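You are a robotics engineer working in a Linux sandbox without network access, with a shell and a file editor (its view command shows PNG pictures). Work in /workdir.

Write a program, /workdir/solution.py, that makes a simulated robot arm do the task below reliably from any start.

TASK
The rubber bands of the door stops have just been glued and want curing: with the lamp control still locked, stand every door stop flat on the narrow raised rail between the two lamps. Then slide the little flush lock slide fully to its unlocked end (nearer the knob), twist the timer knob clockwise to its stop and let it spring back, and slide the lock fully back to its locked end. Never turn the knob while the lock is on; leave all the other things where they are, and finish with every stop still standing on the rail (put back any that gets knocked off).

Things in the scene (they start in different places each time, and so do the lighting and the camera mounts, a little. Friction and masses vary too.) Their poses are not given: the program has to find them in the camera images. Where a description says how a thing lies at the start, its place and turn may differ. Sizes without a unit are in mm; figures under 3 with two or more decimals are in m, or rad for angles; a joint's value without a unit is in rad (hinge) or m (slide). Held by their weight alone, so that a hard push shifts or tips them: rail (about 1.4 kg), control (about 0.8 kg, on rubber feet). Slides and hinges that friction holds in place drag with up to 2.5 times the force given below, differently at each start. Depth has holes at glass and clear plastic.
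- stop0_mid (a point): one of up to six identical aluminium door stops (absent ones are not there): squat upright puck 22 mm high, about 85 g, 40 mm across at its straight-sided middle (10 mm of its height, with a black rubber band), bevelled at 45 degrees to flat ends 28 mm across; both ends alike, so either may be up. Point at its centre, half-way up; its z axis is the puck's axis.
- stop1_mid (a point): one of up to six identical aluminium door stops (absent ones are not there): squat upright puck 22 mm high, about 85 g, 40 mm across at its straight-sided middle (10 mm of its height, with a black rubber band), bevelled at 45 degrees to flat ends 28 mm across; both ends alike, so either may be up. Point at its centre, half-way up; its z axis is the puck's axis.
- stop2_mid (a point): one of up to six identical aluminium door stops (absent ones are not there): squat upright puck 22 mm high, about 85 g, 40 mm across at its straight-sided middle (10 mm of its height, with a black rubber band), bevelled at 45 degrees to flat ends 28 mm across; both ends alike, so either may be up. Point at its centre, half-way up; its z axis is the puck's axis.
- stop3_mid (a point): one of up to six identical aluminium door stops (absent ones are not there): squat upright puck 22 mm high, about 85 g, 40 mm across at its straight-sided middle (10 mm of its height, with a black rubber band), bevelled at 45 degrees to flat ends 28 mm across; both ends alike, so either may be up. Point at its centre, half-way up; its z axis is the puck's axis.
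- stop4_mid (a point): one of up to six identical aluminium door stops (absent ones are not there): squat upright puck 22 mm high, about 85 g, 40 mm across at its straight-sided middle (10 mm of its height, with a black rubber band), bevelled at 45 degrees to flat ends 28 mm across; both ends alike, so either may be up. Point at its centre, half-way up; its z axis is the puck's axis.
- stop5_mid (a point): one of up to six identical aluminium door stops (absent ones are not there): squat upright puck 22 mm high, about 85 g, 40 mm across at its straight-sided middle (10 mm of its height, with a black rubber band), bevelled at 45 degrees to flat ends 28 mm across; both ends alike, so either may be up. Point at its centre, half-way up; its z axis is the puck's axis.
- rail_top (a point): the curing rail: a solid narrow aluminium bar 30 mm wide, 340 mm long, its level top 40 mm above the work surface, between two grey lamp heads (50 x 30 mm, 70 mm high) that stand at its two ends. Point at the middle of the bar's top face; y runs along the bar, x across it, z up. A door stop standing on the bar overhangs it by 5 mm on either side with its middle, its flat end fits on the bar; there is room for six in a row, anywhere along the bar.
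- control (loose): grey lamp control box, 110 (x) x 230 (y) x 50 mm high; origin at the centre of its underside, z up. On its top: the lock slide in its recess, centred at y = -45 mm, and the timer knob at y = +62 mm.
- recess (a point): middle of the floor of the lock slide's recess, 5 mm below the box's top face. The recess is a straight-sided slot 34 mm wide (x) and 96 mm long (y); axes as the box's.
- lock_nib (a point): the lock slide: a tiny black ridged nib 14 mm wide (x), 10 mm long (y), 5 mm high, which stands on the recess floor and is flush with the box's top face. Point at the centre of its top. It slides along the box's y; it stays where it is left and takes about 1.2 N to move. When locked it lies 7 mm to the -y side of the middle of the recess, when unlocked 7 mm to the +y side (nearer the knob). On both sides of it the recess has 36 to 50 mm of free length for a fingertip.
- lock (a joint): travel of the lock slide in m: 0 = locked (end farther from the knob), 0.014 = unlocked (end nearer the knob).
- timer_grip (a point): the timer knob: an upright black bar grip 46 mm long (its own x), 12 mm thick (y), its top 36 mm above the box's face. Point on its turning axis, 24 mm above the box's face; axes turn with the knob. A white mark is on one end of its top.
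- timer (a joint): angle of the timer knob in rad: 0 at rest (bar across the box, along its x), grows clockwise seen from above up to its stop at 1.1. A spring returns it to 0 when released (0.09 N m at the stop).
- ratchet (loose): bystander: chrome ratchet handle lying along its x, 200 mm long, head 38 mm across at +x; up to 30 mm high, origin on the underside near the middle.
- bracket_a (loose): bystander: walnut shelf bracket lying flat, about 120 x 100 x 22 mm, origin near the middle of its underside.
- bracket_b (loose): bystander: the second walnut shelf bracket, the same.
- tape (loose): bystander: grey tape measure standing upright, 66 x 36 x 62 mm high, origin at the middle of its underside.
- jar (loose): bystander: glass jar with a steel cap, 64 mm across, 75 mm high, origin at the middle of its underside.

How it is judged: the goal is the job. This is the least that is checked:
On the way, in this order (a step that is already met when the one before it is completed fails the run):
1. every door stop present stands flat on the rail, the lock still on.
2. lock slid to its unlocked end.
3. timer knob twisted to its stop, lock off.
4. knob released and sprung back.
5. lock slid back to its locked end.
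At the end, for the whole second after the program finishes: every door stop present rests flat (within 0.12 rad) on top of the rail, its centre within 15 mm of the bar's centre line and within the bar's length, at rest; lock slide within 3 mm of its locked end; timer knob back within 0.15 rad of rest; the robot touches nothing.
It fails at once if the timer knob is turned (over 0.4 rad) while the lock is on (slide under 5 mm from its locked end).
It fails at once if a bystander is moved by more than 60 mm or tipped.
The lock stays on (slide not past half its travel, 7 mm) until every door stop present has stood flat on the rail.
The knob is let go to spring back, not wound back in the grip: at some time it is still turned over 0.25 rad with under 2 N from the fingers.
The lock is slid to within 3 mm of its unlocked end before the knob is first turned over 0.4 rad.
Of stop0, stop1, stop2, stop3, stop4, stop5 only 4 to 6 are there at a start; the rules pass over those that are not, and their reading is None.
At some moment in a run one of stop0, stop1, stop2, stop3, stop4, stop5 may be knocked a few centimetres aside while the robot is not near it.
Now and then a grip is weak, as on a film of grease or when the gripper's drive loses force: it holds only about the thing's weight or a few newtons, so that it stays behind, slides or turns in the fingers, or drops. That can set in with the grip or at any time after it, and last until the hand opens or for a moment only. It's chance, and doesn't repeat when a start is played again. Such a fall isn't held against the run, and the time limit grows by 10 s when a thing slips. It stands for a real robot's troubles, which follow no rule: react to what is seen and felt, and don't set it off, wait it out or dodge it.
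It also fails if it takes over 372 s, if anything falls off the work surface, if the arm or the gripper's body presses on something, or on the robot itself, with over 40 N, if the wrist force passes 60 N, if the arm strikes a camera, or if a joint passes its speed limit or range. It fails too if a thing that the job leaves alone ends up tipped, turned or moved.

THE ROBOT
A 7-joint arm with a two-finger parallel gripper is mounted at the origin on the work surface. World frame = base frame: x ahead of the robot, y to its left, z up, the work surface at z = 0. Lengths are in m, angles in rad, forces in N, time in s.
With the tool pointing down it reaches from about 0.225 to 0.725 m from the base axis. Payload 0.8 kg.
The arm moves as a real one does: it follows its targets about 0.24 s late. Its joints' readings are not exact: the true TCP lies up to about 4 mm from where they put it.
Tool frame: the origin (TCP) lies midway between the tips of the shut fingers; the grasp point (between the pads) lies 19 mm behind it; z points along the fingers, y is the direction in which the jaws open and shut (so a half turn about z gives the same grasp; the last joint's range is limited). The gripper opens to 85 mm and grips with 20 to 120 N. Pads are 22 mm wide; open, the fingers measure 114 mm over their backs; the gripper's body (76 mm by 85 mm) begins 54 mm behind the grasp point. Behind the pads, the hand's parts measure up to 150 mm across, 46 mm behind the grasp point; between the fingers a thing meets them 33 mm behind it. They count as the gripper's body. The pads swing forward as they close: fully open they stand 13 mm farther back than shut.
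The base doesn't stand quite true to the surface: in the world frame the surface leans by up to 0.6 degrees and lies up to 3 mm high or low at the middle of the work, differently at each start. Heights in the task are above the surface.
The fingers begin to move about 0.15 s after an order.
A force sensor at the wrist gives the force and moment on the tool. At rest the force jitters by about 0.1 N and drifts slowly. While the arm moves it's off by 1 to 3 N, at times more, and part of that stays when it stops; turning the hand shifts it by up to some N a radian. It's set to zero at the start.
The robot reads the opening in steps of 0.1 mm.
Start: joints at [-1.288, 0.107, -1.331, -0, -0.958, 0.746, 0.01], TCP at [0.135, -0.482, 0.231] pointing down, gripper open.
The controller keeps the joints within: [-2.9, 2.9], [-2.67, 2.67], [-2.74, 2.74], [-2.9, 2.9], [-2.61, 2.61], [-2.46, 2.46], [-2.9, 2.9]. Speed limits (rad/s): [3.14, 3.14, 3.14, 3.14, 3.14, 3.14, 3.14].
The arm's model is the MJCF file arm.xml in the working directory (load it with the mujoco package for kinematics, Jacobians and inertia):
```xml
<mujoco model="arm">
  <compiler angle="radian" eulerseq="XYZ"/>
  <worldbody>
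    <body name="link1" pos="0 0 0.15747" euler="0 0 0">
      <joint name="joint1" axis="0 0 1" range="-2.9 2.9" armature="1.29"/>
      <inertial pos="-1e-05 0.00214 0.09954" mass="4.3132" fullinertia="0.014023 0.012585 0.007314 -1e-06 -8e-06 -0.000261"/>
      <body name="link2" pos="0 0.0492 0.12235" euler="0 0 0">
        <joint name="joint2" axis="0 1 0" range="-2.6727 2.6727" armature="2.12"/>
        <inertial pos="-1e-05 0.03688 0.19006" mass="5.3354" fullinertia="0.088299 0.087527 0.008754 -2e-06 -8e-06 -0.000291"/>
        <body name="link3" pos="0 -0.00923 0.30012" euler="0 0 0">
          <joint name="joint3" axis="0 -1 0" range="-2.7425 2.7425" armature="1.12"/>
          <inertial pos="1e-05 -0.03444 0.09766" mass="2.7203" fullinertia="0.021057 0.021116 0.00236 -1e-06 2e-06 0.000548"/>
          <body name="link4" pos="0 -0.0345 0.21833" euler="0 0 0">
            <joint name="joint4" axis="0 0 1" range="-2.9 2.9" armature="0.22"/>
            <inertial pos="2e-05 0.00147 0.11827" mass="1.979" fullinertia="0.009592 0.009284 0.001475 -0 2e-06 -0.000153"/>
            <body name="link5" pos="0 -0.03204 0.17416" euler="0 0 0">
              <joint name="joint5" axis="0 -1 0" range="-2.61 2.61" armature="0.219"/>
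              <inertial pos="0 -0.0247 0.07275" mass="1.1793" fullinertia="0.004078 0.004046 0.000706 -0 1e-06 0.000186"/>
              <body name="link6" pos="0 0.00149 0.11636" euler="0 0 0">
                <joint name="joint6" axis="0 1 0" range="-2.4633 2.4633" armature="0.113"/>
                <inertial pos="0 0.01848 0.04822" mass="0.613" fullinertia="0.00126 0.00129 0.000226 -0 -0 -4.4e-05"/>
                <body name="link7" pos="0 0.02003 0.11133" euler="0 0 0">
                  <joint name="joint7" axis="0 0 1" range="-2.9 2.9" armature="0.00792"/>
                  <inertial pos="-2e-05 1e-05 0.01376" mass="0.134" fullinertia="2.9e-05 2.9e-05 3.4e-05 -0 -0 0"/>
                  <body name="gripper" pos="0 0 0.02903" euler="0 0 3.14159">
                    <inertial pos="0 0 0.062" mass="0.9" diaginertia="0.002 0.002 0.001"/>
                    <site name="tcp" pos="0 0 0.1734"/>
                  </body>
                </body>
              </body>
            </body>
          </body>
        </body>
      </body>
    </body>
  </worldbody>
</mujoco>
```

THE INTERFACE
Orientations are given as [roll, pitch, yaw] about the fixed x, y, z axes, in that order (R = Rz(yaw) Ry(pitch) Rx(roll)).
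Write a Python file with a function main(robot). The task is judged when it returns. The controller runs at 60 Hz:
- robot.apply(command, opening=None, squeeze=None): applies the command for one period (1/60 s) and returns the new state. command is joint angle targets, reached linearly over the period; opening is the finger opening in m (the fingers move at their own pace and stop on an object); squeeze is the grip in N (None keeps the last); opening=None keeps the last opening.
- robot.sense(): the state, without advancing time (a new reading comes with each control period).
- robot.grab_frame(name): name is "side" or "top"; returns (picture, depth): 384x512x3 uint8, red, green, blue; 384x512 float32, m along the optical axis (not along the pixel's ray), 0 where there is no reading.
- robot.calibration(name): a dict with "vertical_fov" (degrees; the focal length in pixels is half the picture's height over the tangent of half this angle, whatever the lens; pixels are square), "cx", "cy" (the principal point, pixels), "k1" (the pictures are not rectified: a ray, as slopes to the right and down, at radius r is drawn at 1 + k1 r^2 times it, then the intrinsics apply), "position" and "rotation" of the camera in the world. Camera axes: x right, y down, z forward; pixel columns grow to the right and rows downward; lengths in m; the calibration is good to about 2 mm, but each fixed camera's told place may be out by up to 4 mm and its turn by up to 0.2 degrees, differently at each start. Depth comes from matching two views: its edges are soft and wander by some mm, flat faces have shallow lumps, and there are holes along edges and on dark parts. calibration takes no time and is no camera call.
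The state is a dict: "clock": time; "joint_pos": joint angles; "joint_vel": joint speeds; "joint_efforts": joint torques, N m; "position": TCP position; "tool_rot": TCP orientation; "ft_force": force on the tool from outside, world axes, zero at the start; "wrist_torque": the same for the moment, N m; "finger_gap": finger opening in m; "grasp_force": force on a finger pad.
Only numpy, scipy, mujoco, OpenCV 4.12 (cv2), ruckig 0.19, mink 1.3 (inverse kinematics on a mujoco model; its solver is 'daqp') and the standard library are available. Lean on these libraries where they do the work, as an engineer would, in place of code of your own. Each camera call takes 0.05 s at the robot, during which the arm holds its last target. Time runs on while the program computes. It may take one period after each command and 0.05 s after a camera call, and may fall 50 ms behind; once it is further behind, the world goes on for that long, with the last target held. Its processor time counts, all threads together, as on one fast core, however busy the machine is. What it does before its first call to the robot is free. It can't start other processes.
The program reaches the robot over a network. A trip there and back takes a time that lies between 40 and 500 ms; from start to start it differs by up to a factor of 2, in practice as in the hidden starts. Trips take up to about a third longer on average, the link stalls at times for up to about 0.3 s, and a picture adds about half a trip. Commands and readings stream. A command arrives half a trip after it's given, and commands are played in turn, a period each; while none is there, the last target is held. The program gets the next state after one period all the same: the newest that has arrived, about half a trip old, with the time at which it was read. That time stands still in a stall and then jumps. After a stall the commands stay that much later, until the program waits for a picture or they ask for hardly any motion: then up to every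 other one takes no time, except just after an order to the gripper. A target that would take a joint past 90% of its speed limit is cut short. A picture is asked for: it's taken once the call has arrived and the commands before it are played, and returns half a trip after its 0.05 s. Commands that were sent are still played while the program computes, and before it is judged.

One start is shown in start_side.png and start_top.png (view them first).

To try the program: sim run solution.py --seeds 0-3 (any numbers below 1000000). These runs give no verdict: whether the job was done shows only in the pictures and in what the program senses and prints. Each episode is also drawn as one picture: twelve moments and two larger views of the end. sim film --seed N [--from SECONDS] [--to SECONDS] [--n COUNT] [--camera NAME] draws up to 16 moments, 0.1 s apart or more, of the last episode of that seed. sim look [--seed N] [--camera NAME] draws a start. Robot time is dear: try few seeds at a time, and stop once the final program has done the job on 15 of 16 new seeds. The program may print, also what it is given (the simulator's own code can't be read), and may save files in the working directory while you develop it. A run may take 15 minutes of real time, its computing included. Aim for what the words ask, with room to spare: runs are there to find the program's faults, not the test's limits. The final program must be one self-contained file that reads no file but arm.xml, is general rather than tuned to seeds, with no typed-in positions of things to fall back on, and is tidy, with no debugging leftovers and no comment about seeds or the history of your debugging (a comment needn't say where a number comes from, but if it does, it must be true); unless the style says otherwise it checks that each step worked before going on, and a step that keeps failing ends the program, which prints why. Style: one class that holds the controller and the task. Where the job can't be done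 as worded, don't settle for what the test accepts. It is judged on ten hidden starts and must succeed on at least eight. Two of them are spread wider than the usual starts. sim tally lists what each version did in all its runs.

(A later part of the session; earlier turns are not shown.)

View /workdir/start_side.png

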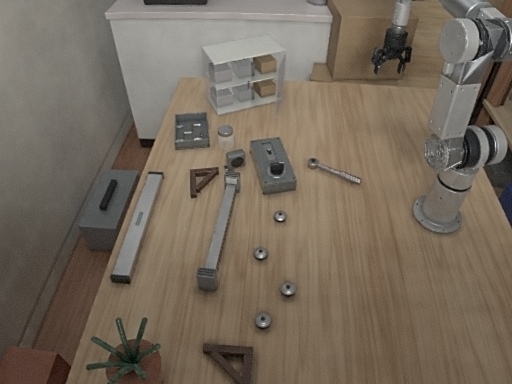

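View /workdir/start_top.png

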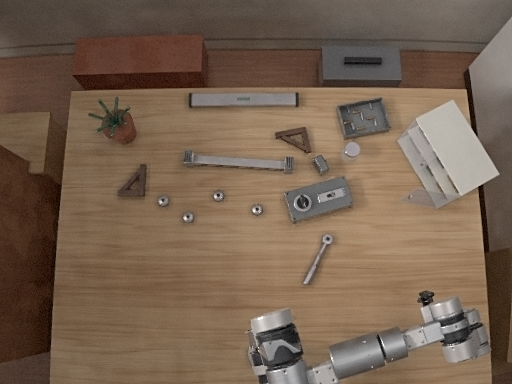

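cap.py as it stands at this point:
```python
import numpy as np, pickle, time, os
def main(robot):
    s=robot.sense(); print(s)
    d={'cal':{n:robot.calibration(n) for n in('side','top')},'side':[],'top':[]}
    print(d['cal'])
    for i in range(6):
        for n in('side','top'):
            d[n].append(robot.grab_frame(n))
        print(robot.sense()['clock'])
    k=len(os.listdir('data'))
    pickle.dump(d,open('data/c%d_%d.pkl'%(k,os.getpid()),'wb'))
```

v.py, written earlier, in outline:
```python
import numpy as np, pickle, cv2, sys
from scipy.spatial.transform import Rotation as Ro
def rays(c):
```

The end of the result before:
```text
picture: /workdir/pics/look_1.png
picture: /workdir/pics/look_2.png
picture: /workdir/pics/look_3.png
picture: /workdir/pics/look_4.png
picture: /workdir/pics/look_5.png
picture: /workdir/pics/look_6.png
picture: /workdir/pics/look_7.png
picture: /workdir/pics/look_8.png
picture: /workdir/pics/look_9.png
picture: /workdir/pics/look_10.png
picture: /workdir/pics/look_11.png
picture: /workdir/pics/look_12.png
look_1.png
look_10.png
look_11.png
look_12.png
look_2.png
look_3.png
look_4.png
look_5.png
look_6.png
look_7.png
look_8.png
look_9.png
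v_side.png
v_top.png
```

```bash
cd /workdir; python -c "
import cv2,numpy as np
I=[cv2.imread(f'pics/look_{i}.png') for i in range(1,13)];print(I[0].shape)
cv2.imwrite('pics/a.png',np.vstack([np.hstack(I[i:i+2]) for i in (0,2,4)]))
cv2.imwrite('pics/b.png',np.vstack([np.hstack(I[i:i+2]) for i in (6,8,10)]))"
```

View /workdir/pics/a.png

View /workdir/pics/b.png

```text
(384, 512, 3)
```

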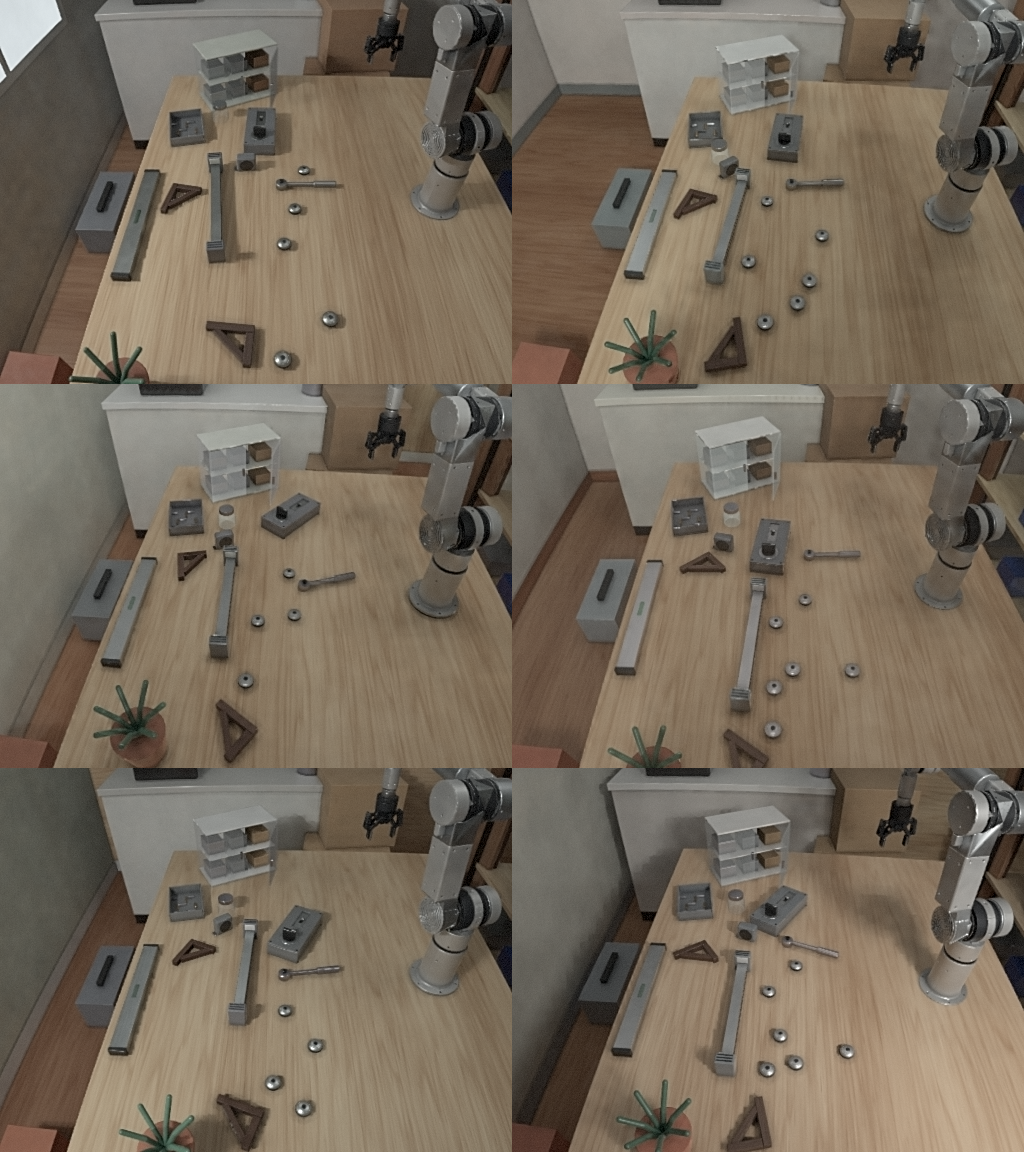

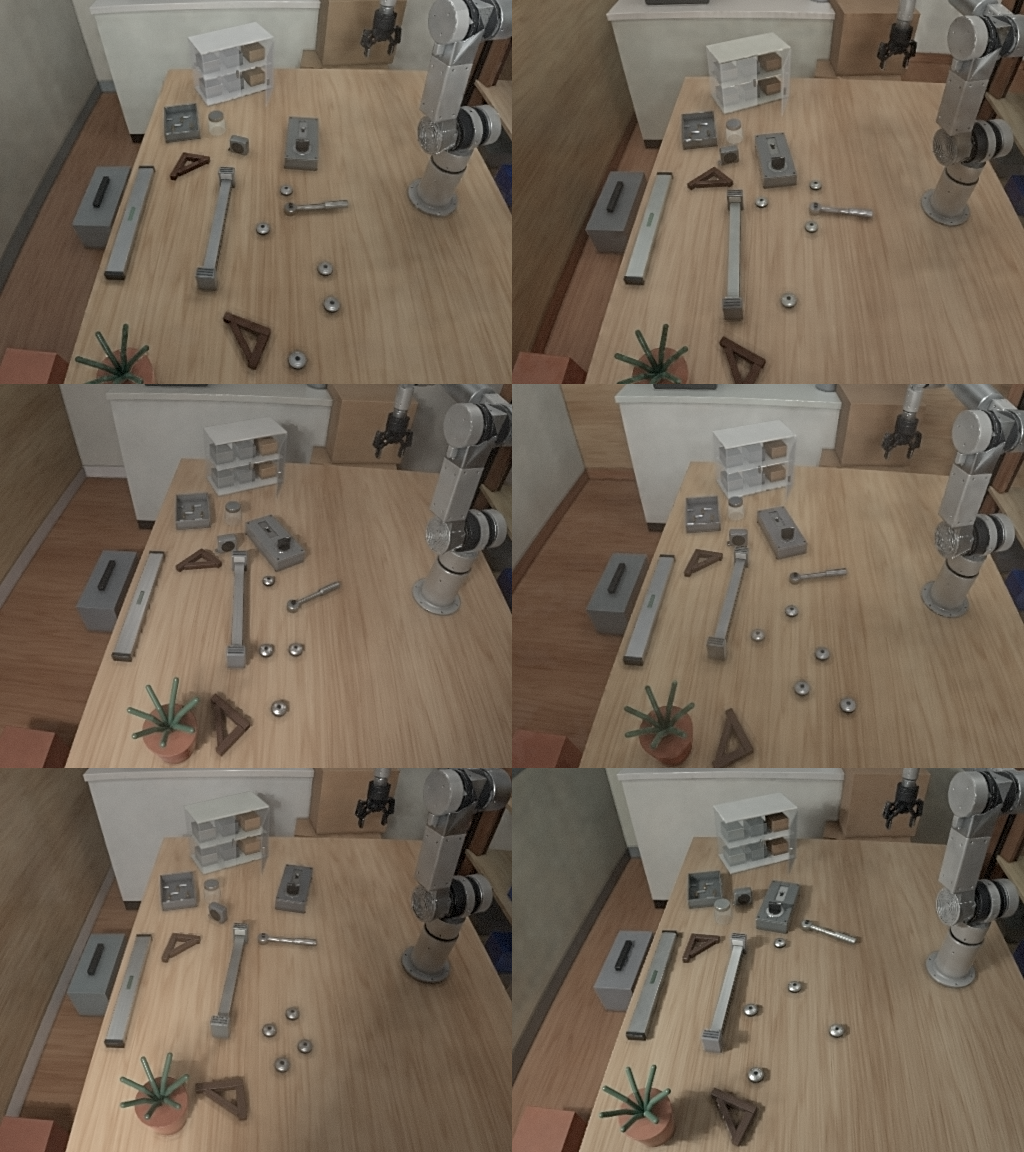

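```bash
cd /workdir; sed -i 's/range(6)/range(3)/; s/; print(s)//; /print(d\[/d; s/        print(robot.sense.*/        pass/' cap.py; sed -i "s/    k=len.*/    print(round(robot.sense()['clock'],2)); k=len(os.listdir('data'))/" cap.py
for s in 1 2 3 4 5 6 7 8 9 10 11 12 13 14 15; do sim run cap.py --seeds $s | sed -n 4p; mv data/c*.pkl data/tmp 2>/dev/null || { mv data/c0_887.pkl data/s0.pkl; mv data/c*.pkl data/tmp; }; mv data/tmp data/s$s.pkl; done; ls data
cat > m.py <<'E'
from v import *
rows=[]
for s in range(16):
    d=pickle.load(open(f'data/s{s}.pkl','rb')); c=d['cal']['top']
    I=np.mean([f[0] for f in d['top']],0).astype(np.uint8)[...,::-1]
    X,Y=np.meshgrid(np.arange(.76,.26,-.002),np.arange(.5,-.42,-.002),indexing='ij')
    u,v=proj(c,np.stack([X,Y,X*0+.04],-1))
    rows.append(cv2.remap(np.ascontiguousarray(I),u.astype('f'),v.astype('f'),cv2.INTER_CUBIC))
cv2.imwrite('pics/a.png',np.vstack([np.hstack(rows[i:i+4]) for i in range(0,16,4)]))
E
python m.py
```

View /workdir/pics/a.png

```text
    1.41
    1.48
    1.48
    1.15
    1.24
    1.7
    1.1
    1.43
    1.21
    1.37
    1.13
    1.57
    1.34
    1.43
    1.07
s0.pkl
s1.pkl
s10.pkl
s11.pkl
s12.pkl
s13.pkl
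s14.pkl
s15.pkl
s2.pkl
s3.pkl
s4.pkl
s5.pkl
s6.pkl
s7.pkl
s8.pkl
s9.pkl
```

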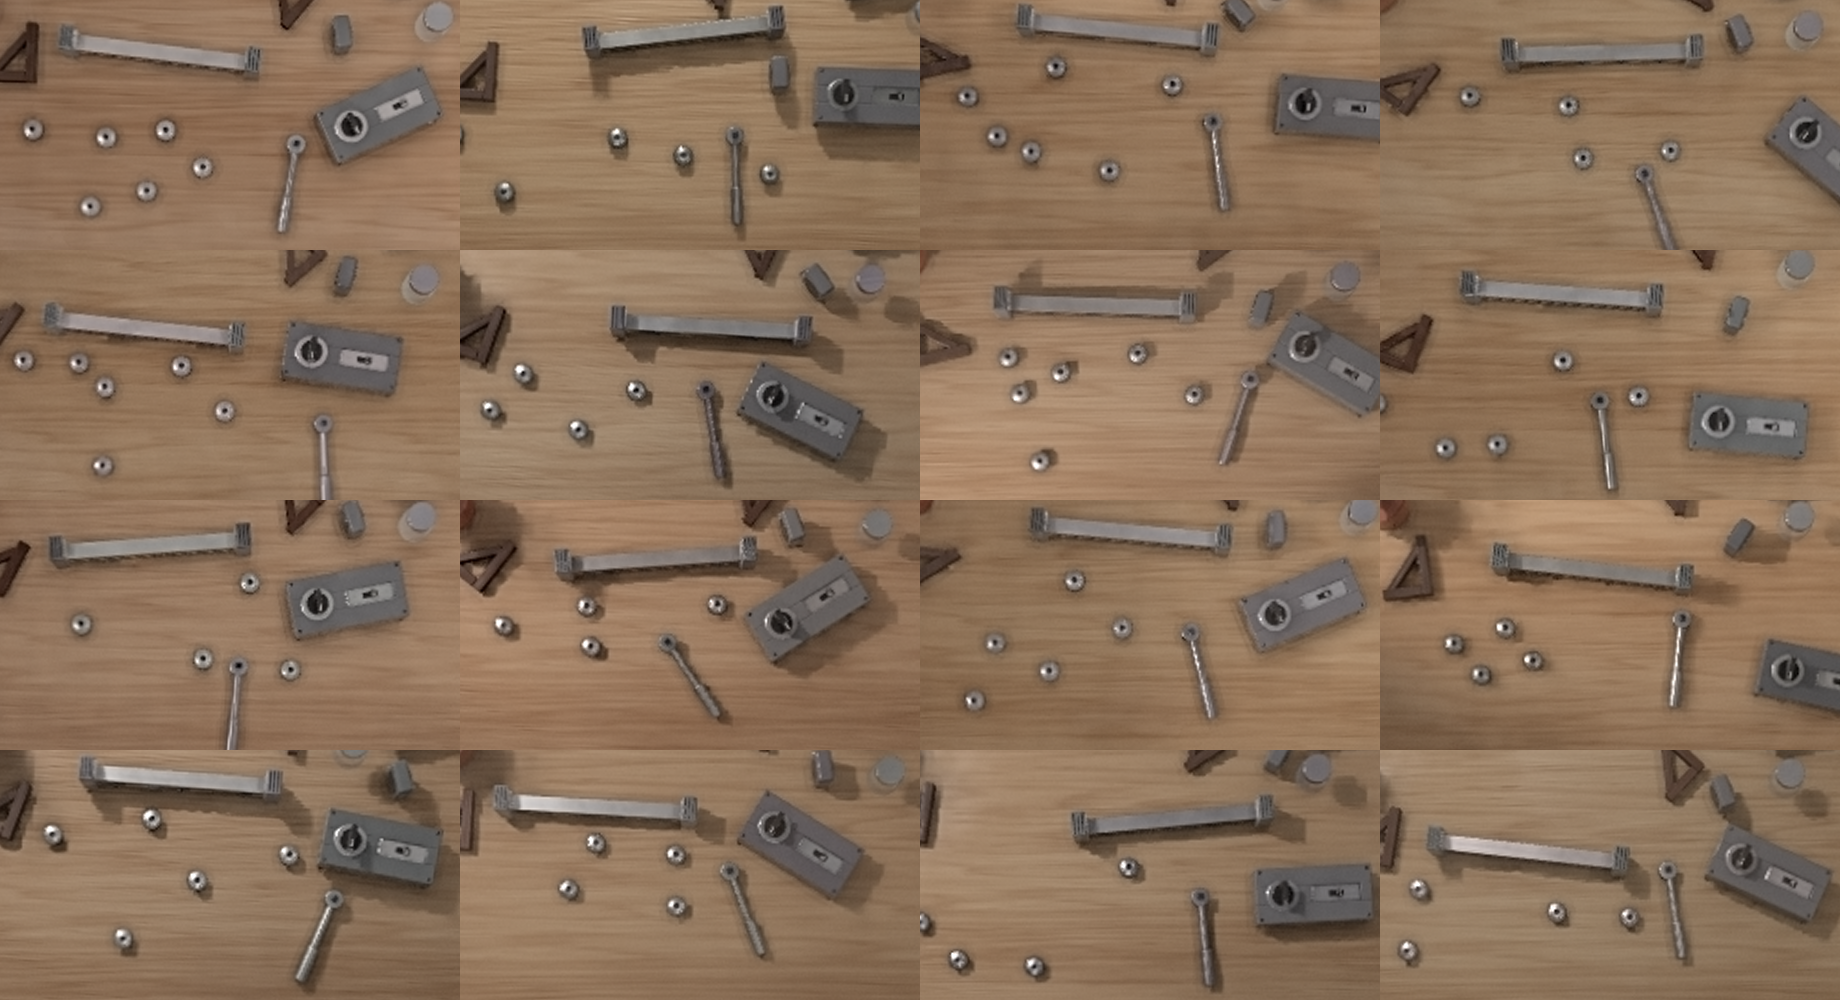

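```bash
cd /workdir; cat > m.py <<'E'
from v import *
rows=[];r2=[]
for s in range(16):
    d=pickle.load(open(f'data/s{s}.pkl','rb')); c=d['cal']['top']
    D=np.array([f[1] for f in d['top']]);D=D.sum(0)/np.maximum((D>0).sum(0),1)
    P=c['position']+rays(c)*D[...,None]
    m=((P[...,2]>.035)&(P[...,2]<.1)&(P[...,0]>.25)&(P[...,0]<.68)&(P[...,1]<0)&(P[...,1]>-.6)).astype('u1')
    dt=cv2.distanceTransform(m,cv2.DIST_L2,5); k=dt>dt.max()*.7; p=P[k].mean(0); print(s,p.round(3))
    for n,r in(('top',rows),('side',r2)):
        c=d['cal'][n]
        I=np.mean([f[0] for f in d[n]],0).astype(np.uint8)[...,::-1]
        X,Y=np.meshgrid(p[0]-np.arange(-.1,.1,.00065),p[1]-np.arange(-.15,.15,.00065),indexing='ij')
        u,v=proj(c,np.stack([X,Y,X*0+.05],-1))
        r.append(cv2.convertScaleAbs(cv2.remap(np.ascontiguousarray(I),u.astype('f'),v.astype('f'),cv2.INTER_CUBIC),alpha=1.4))
cv2.imwrite('pics/a.png',np.vstack([np.hstack(rows[i:i+4]) for i in range(0,16,4)]))
cv2.imwrite('pics/b.png',np.vstack([np.hstack(r2[i:i+4]) for i in range(0,16,4)]))
E
python m.py
```

View /workdir/pics/a.png

View /workdir/pics/b.png

```text
0 [ 0.527 -0.252  0.053]
1 [ 0.573 -0.283  0.055]
2 [ 0.542 -0.323  0.055]
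3 [ 0.454 -0.392  0.056]
4 [ 0.542 -0.18   0.052]
5 [ 0.446 -0.153  0.048]
6 [ 0.527 -0.325  0.047]
7 [ 0.405 -0.252  0.048]
8 [ 0.559 -0.185  0.056]
9 [ 0.539 -0.186  0.062]
10 [ 0.549 -0.263  0.052]
11 [ 0.402 -0.373  0.053]
12 [ 0.56  -0.258  0.058]
13 [ 0.582 -0.158  0.052]
14 [ 0.469 -0.274  0.055]
15 [ 0.515 -0.27   0.051]
```

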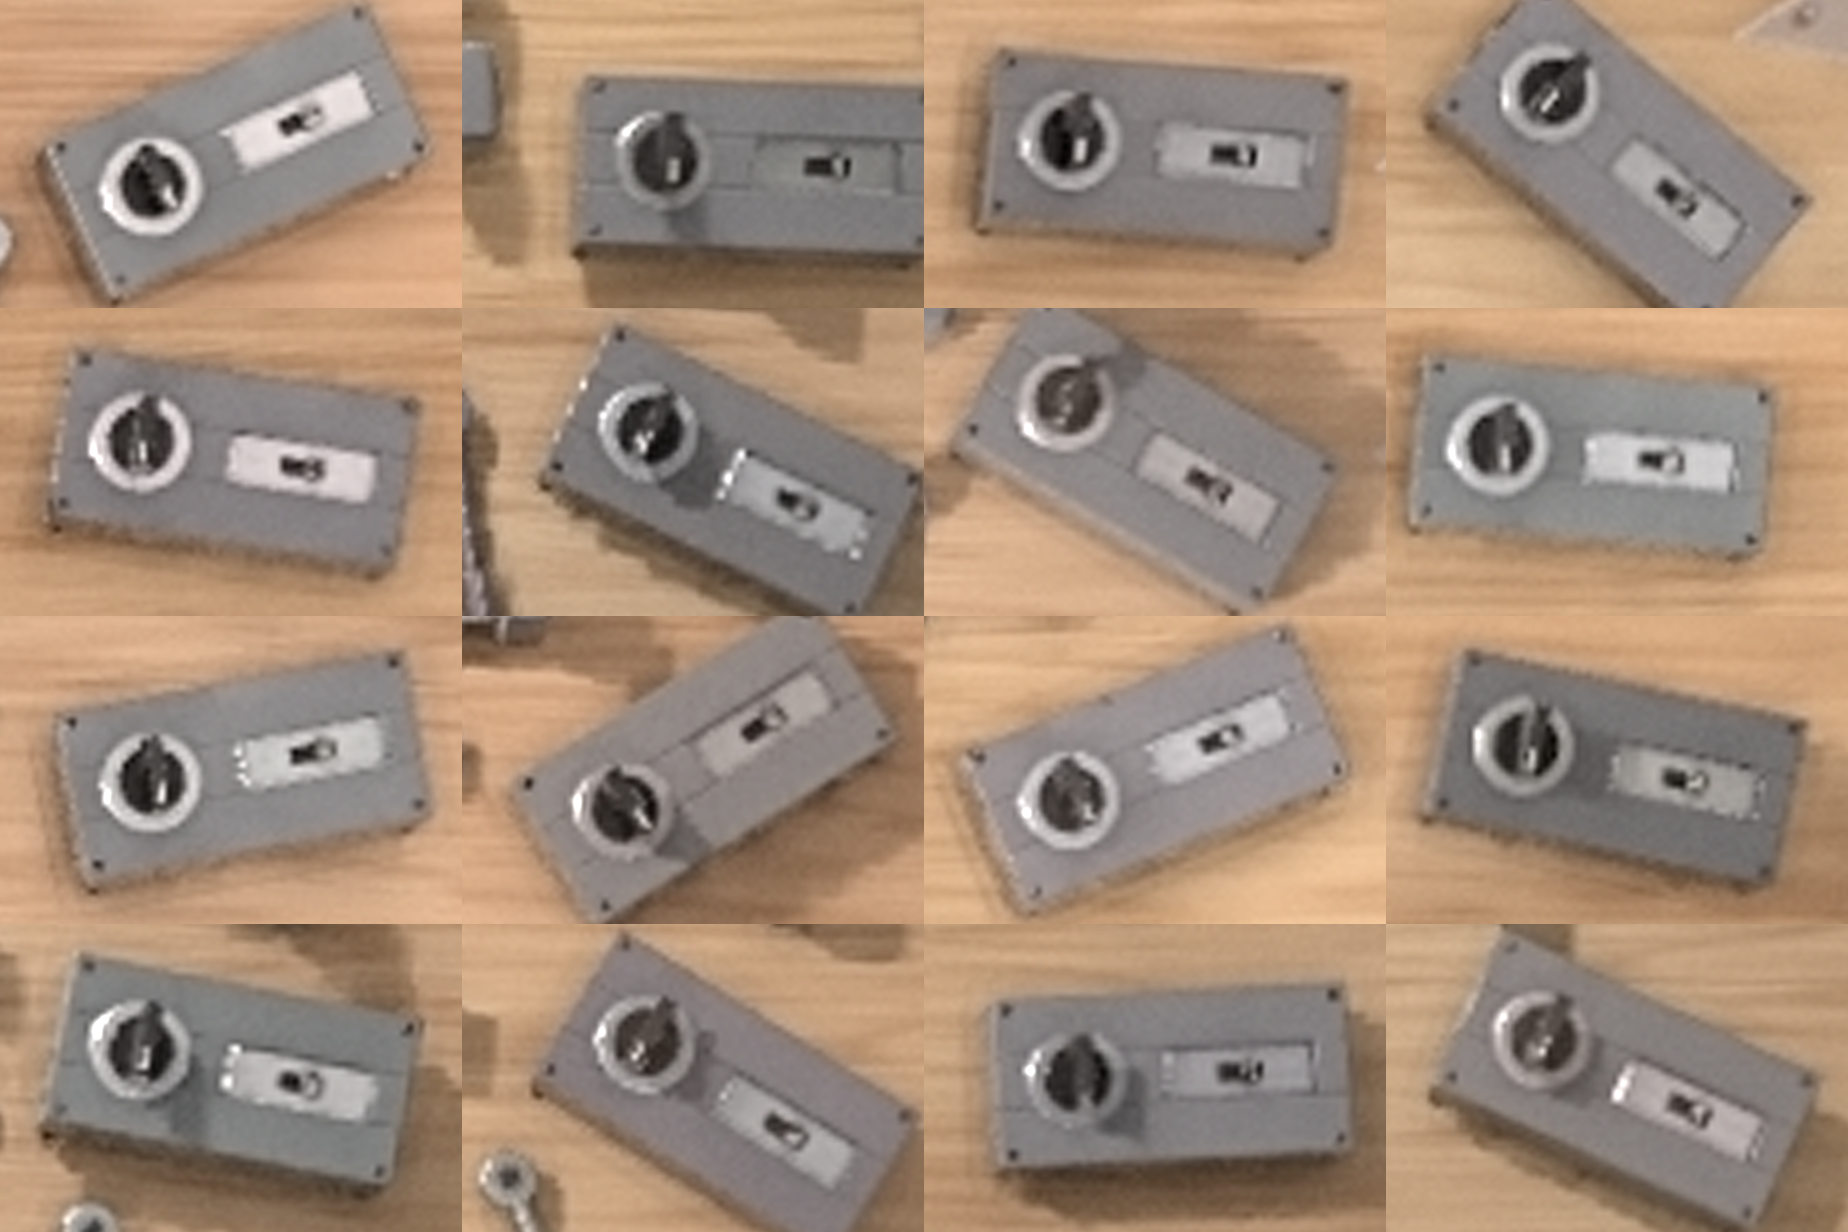

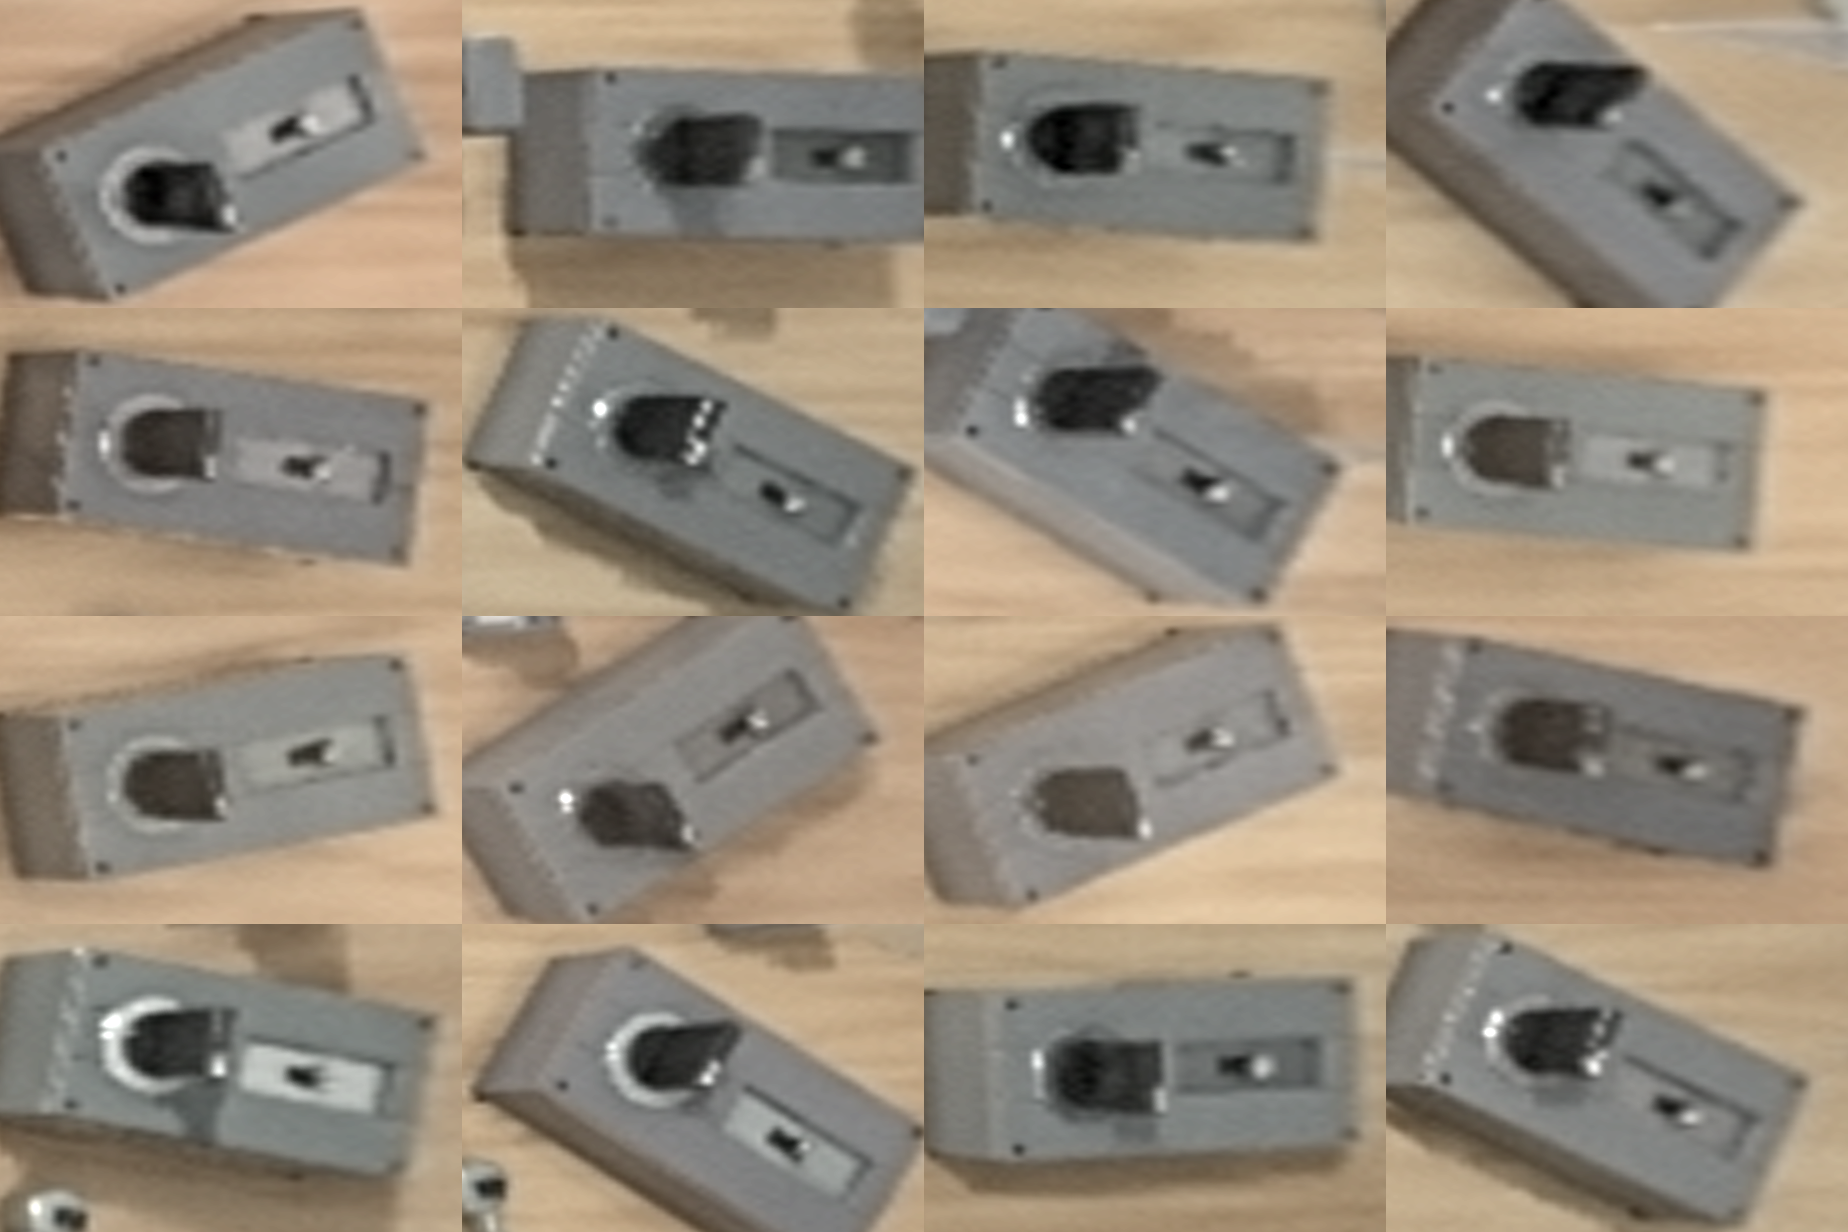

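```bash
cd /workdir; cat > arm0.py <<'E'
import numpy as np, mujoco, mink, pickle, time
from ruckig import Ruckig, InputParameter, Trajectory, Synchronization
from scipy.spatial.transform import Rotation as Ro
HOME=np.array([-1.288,0.107,-1.331,0,-0.958,0.746,0.01])
class A:
    def __init__(s,robot):
        s.m=mujoco.MjModel.from_xml_path('arm.xml'); s.c=mink.Configuration(s.m); s.c.update(HOME)
        s.t=mink.FrameTask('tcp','site',1.0,0.3,lm_damping=1e-3); s.p=mink.PostureTask(s.m,np.array([0,.002,.002,.05,.004,.002,0])); s.p.set_target(HOME)
        T=s.c.get_transform_frame_to_world('tcp','site'); s.x=np.r_[T.translation(),T.rotation().compute_yaw_radians()]
        s.r=robot; s.log=[]; s.tag=0
    def step(s,x,**k):
        s.t.set_target(mink.SE3.from_rotation_and_translation(mink.SO3.from_rpy_radians(np.pi,0,x[3]),x[:3]))
        for i in range(2): s.c.integrate_inplace(mink.solve_ik(s.c,[s.t,s.p],1,'daqp',1e-5),1)
        s.x=np.array(x); st=s.s=s.r.apply(s.c.q,**k)
        s.log.append(np.r_[st['clock'],x,st['position'],st['ft_force'],st['wrist_torque'],st['finger_gap'],st['grasp_force'],s.c.q,st['joint_pos'],st['tool_rot']])
    def move(s,x,v=.3,stop=None):
        i=InputParameter(4); i.current_position=list(s.x); i.target_position=list(x); i.max_velocity=[v]*3+[1.5]; i.max_acceleration=[.8]*3+[4]; i.max_jerk=[5]*3+[25]; i.synchronization=Synchronization.Phase
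        tr=Trajectory(4); Ruckig(4).calculate(i,tr)
        for t in np.arange(1/60,tr.duration+1/60,1/60):
            s.step(np.array(tr.at_time(min(t,tr.duration))[0]))
            if stop and stop(): return
    def wait(s,t,**k):
        for i in range(int(t*60)): s.step(s.x,**k)
def main(robot):
    a=A(robot); a.wait(1.5); a.wait(1.5,opening=0,squeeze=20)
    a.move([.3,-.2,.15,-.5]); a.move([.35,.1,.15,0]);a.wait(1.5); a.move([.65,.2,.15,0]); a.wait(2); a.move([.65,.2,.15,1.2]); a.wait(1)
    a.move([.45,-.03,.15,0]); a.move([.48,.06,.02,0],.1); a.wait(1.5)
    f=a.s['ft_force'][2]
    a.move([.48,.06,-.02,0],.006,lambda:a.s['ft_force'][2]-f>5); a.wait(2)
    a.move([.48,.06,.02,0],.02); a.wait(1)
    a.move([.48,.09,.02,0],.005); a.wait(1); a.move([.48,.06,.02,0],.005); a.wait(1)
    a.move([.48,.06,.05,0],.05);a.wait(1.5,opening=.085);a.wait(1.5,opening=.03); a.move([.48,.06,.05,-1.1],.05);a.wait(1)
    np.save('log.npy',np.array(a.log))
E
sim run arm0.py --seeds 0; python -c "import matplotlib; print(matplotlib.__version__)"
```

```text
seed 0: ran (47.13 s)
  peaks (forces smoothed over 0.04 s; joint_speed as a share of its limit): {'wrist_N': 13.92, 'joint_speed': 0.47}
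seed 0 drawn, picture: /workdir/pics/film_17_0.png
1 run
Traceback (most recent call last):
  File "<string>", line 1, in <module>
    import matplotlib; print(matplotlib.__version__)
    ^^^^^^^^^^^^^^^^^
ModuleNotFoundError: No module named 'matplotlib'
```

```bash
cd /workdir; cat > pl.py <<'E'
import numpy as np, cv2
def plot(t,series,fn='pics/p.png',W=1800,H=210):
    out=[]
    cols=[(0,0,220),(0,150,0),(220,0,0),(0,0,0),(0,160,200),(200,0,200),(200,200,0)]
    for name,Y,*lim in series:
        Y=np.asarray(Y).reshape(len(t),-1); im=np.full((H,W,3),255,'u1')
        lo,hi=lim[0] if lim else (Y.min(),Y.max()+1e-9)
        fx=lambda a:(a-t[0])/(t[-1]-t[0])*(W-70)+65; fy=lambda a:H-15-(np.clip(a,lo,hi)-lo)/(hi-lo)*(H-25)
        for g in np.linspace(lo,hi,5): cv2.line(im,(60,int(fy(g))),(W,int(fy(g))),(215,)*3); cv2.putText(im,'%.3g'%g,(0,int(fy(g))+4),0,.4,(0,0,0))
        st=max(1,round((t[-1]-t[0])/25))
        for g in np.arange(np.ceil(t[0]),t[-1],st): cv2.line(im,(int(fx(g)),0),(int(fx(g)),H),(215,)*3); cv2.putText(im,'%d'%g,(int(fx(g)),H-2),0,.4,(0,0,0))
        for k in range(Y.shape[1]): cv2.polylines(im,[np.c_[fx(t),fy(Y[:,k])].astype('i4')],False,cols[k],1,cv2.LINE_AA)
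        cv2.putText(im,name,(80,20),0,.6,(0,0,0)); out.append(im)
    cv2.imwrite(fn,np.vstack(out))
E
python -c "
from pl import *
L=np.load('log.npy');t=L[:,0]
plot(t,[('cmd',L[:,1:4]),('err mm',(L[:,5:8]-L[:,1:4])*1e3,(-10,10)),('F',L[:,8:11],(-6,14)),('M',L[:,11:14],(-.4,.4)),('gap',L[:,14]),('q',L[:,16:23]),('qerr',L[:,23:30]-L[:,16:23],(-.02,.02))])"
```

View /workdir/pics/p.png

View /workdir/pics/film_17_0.png

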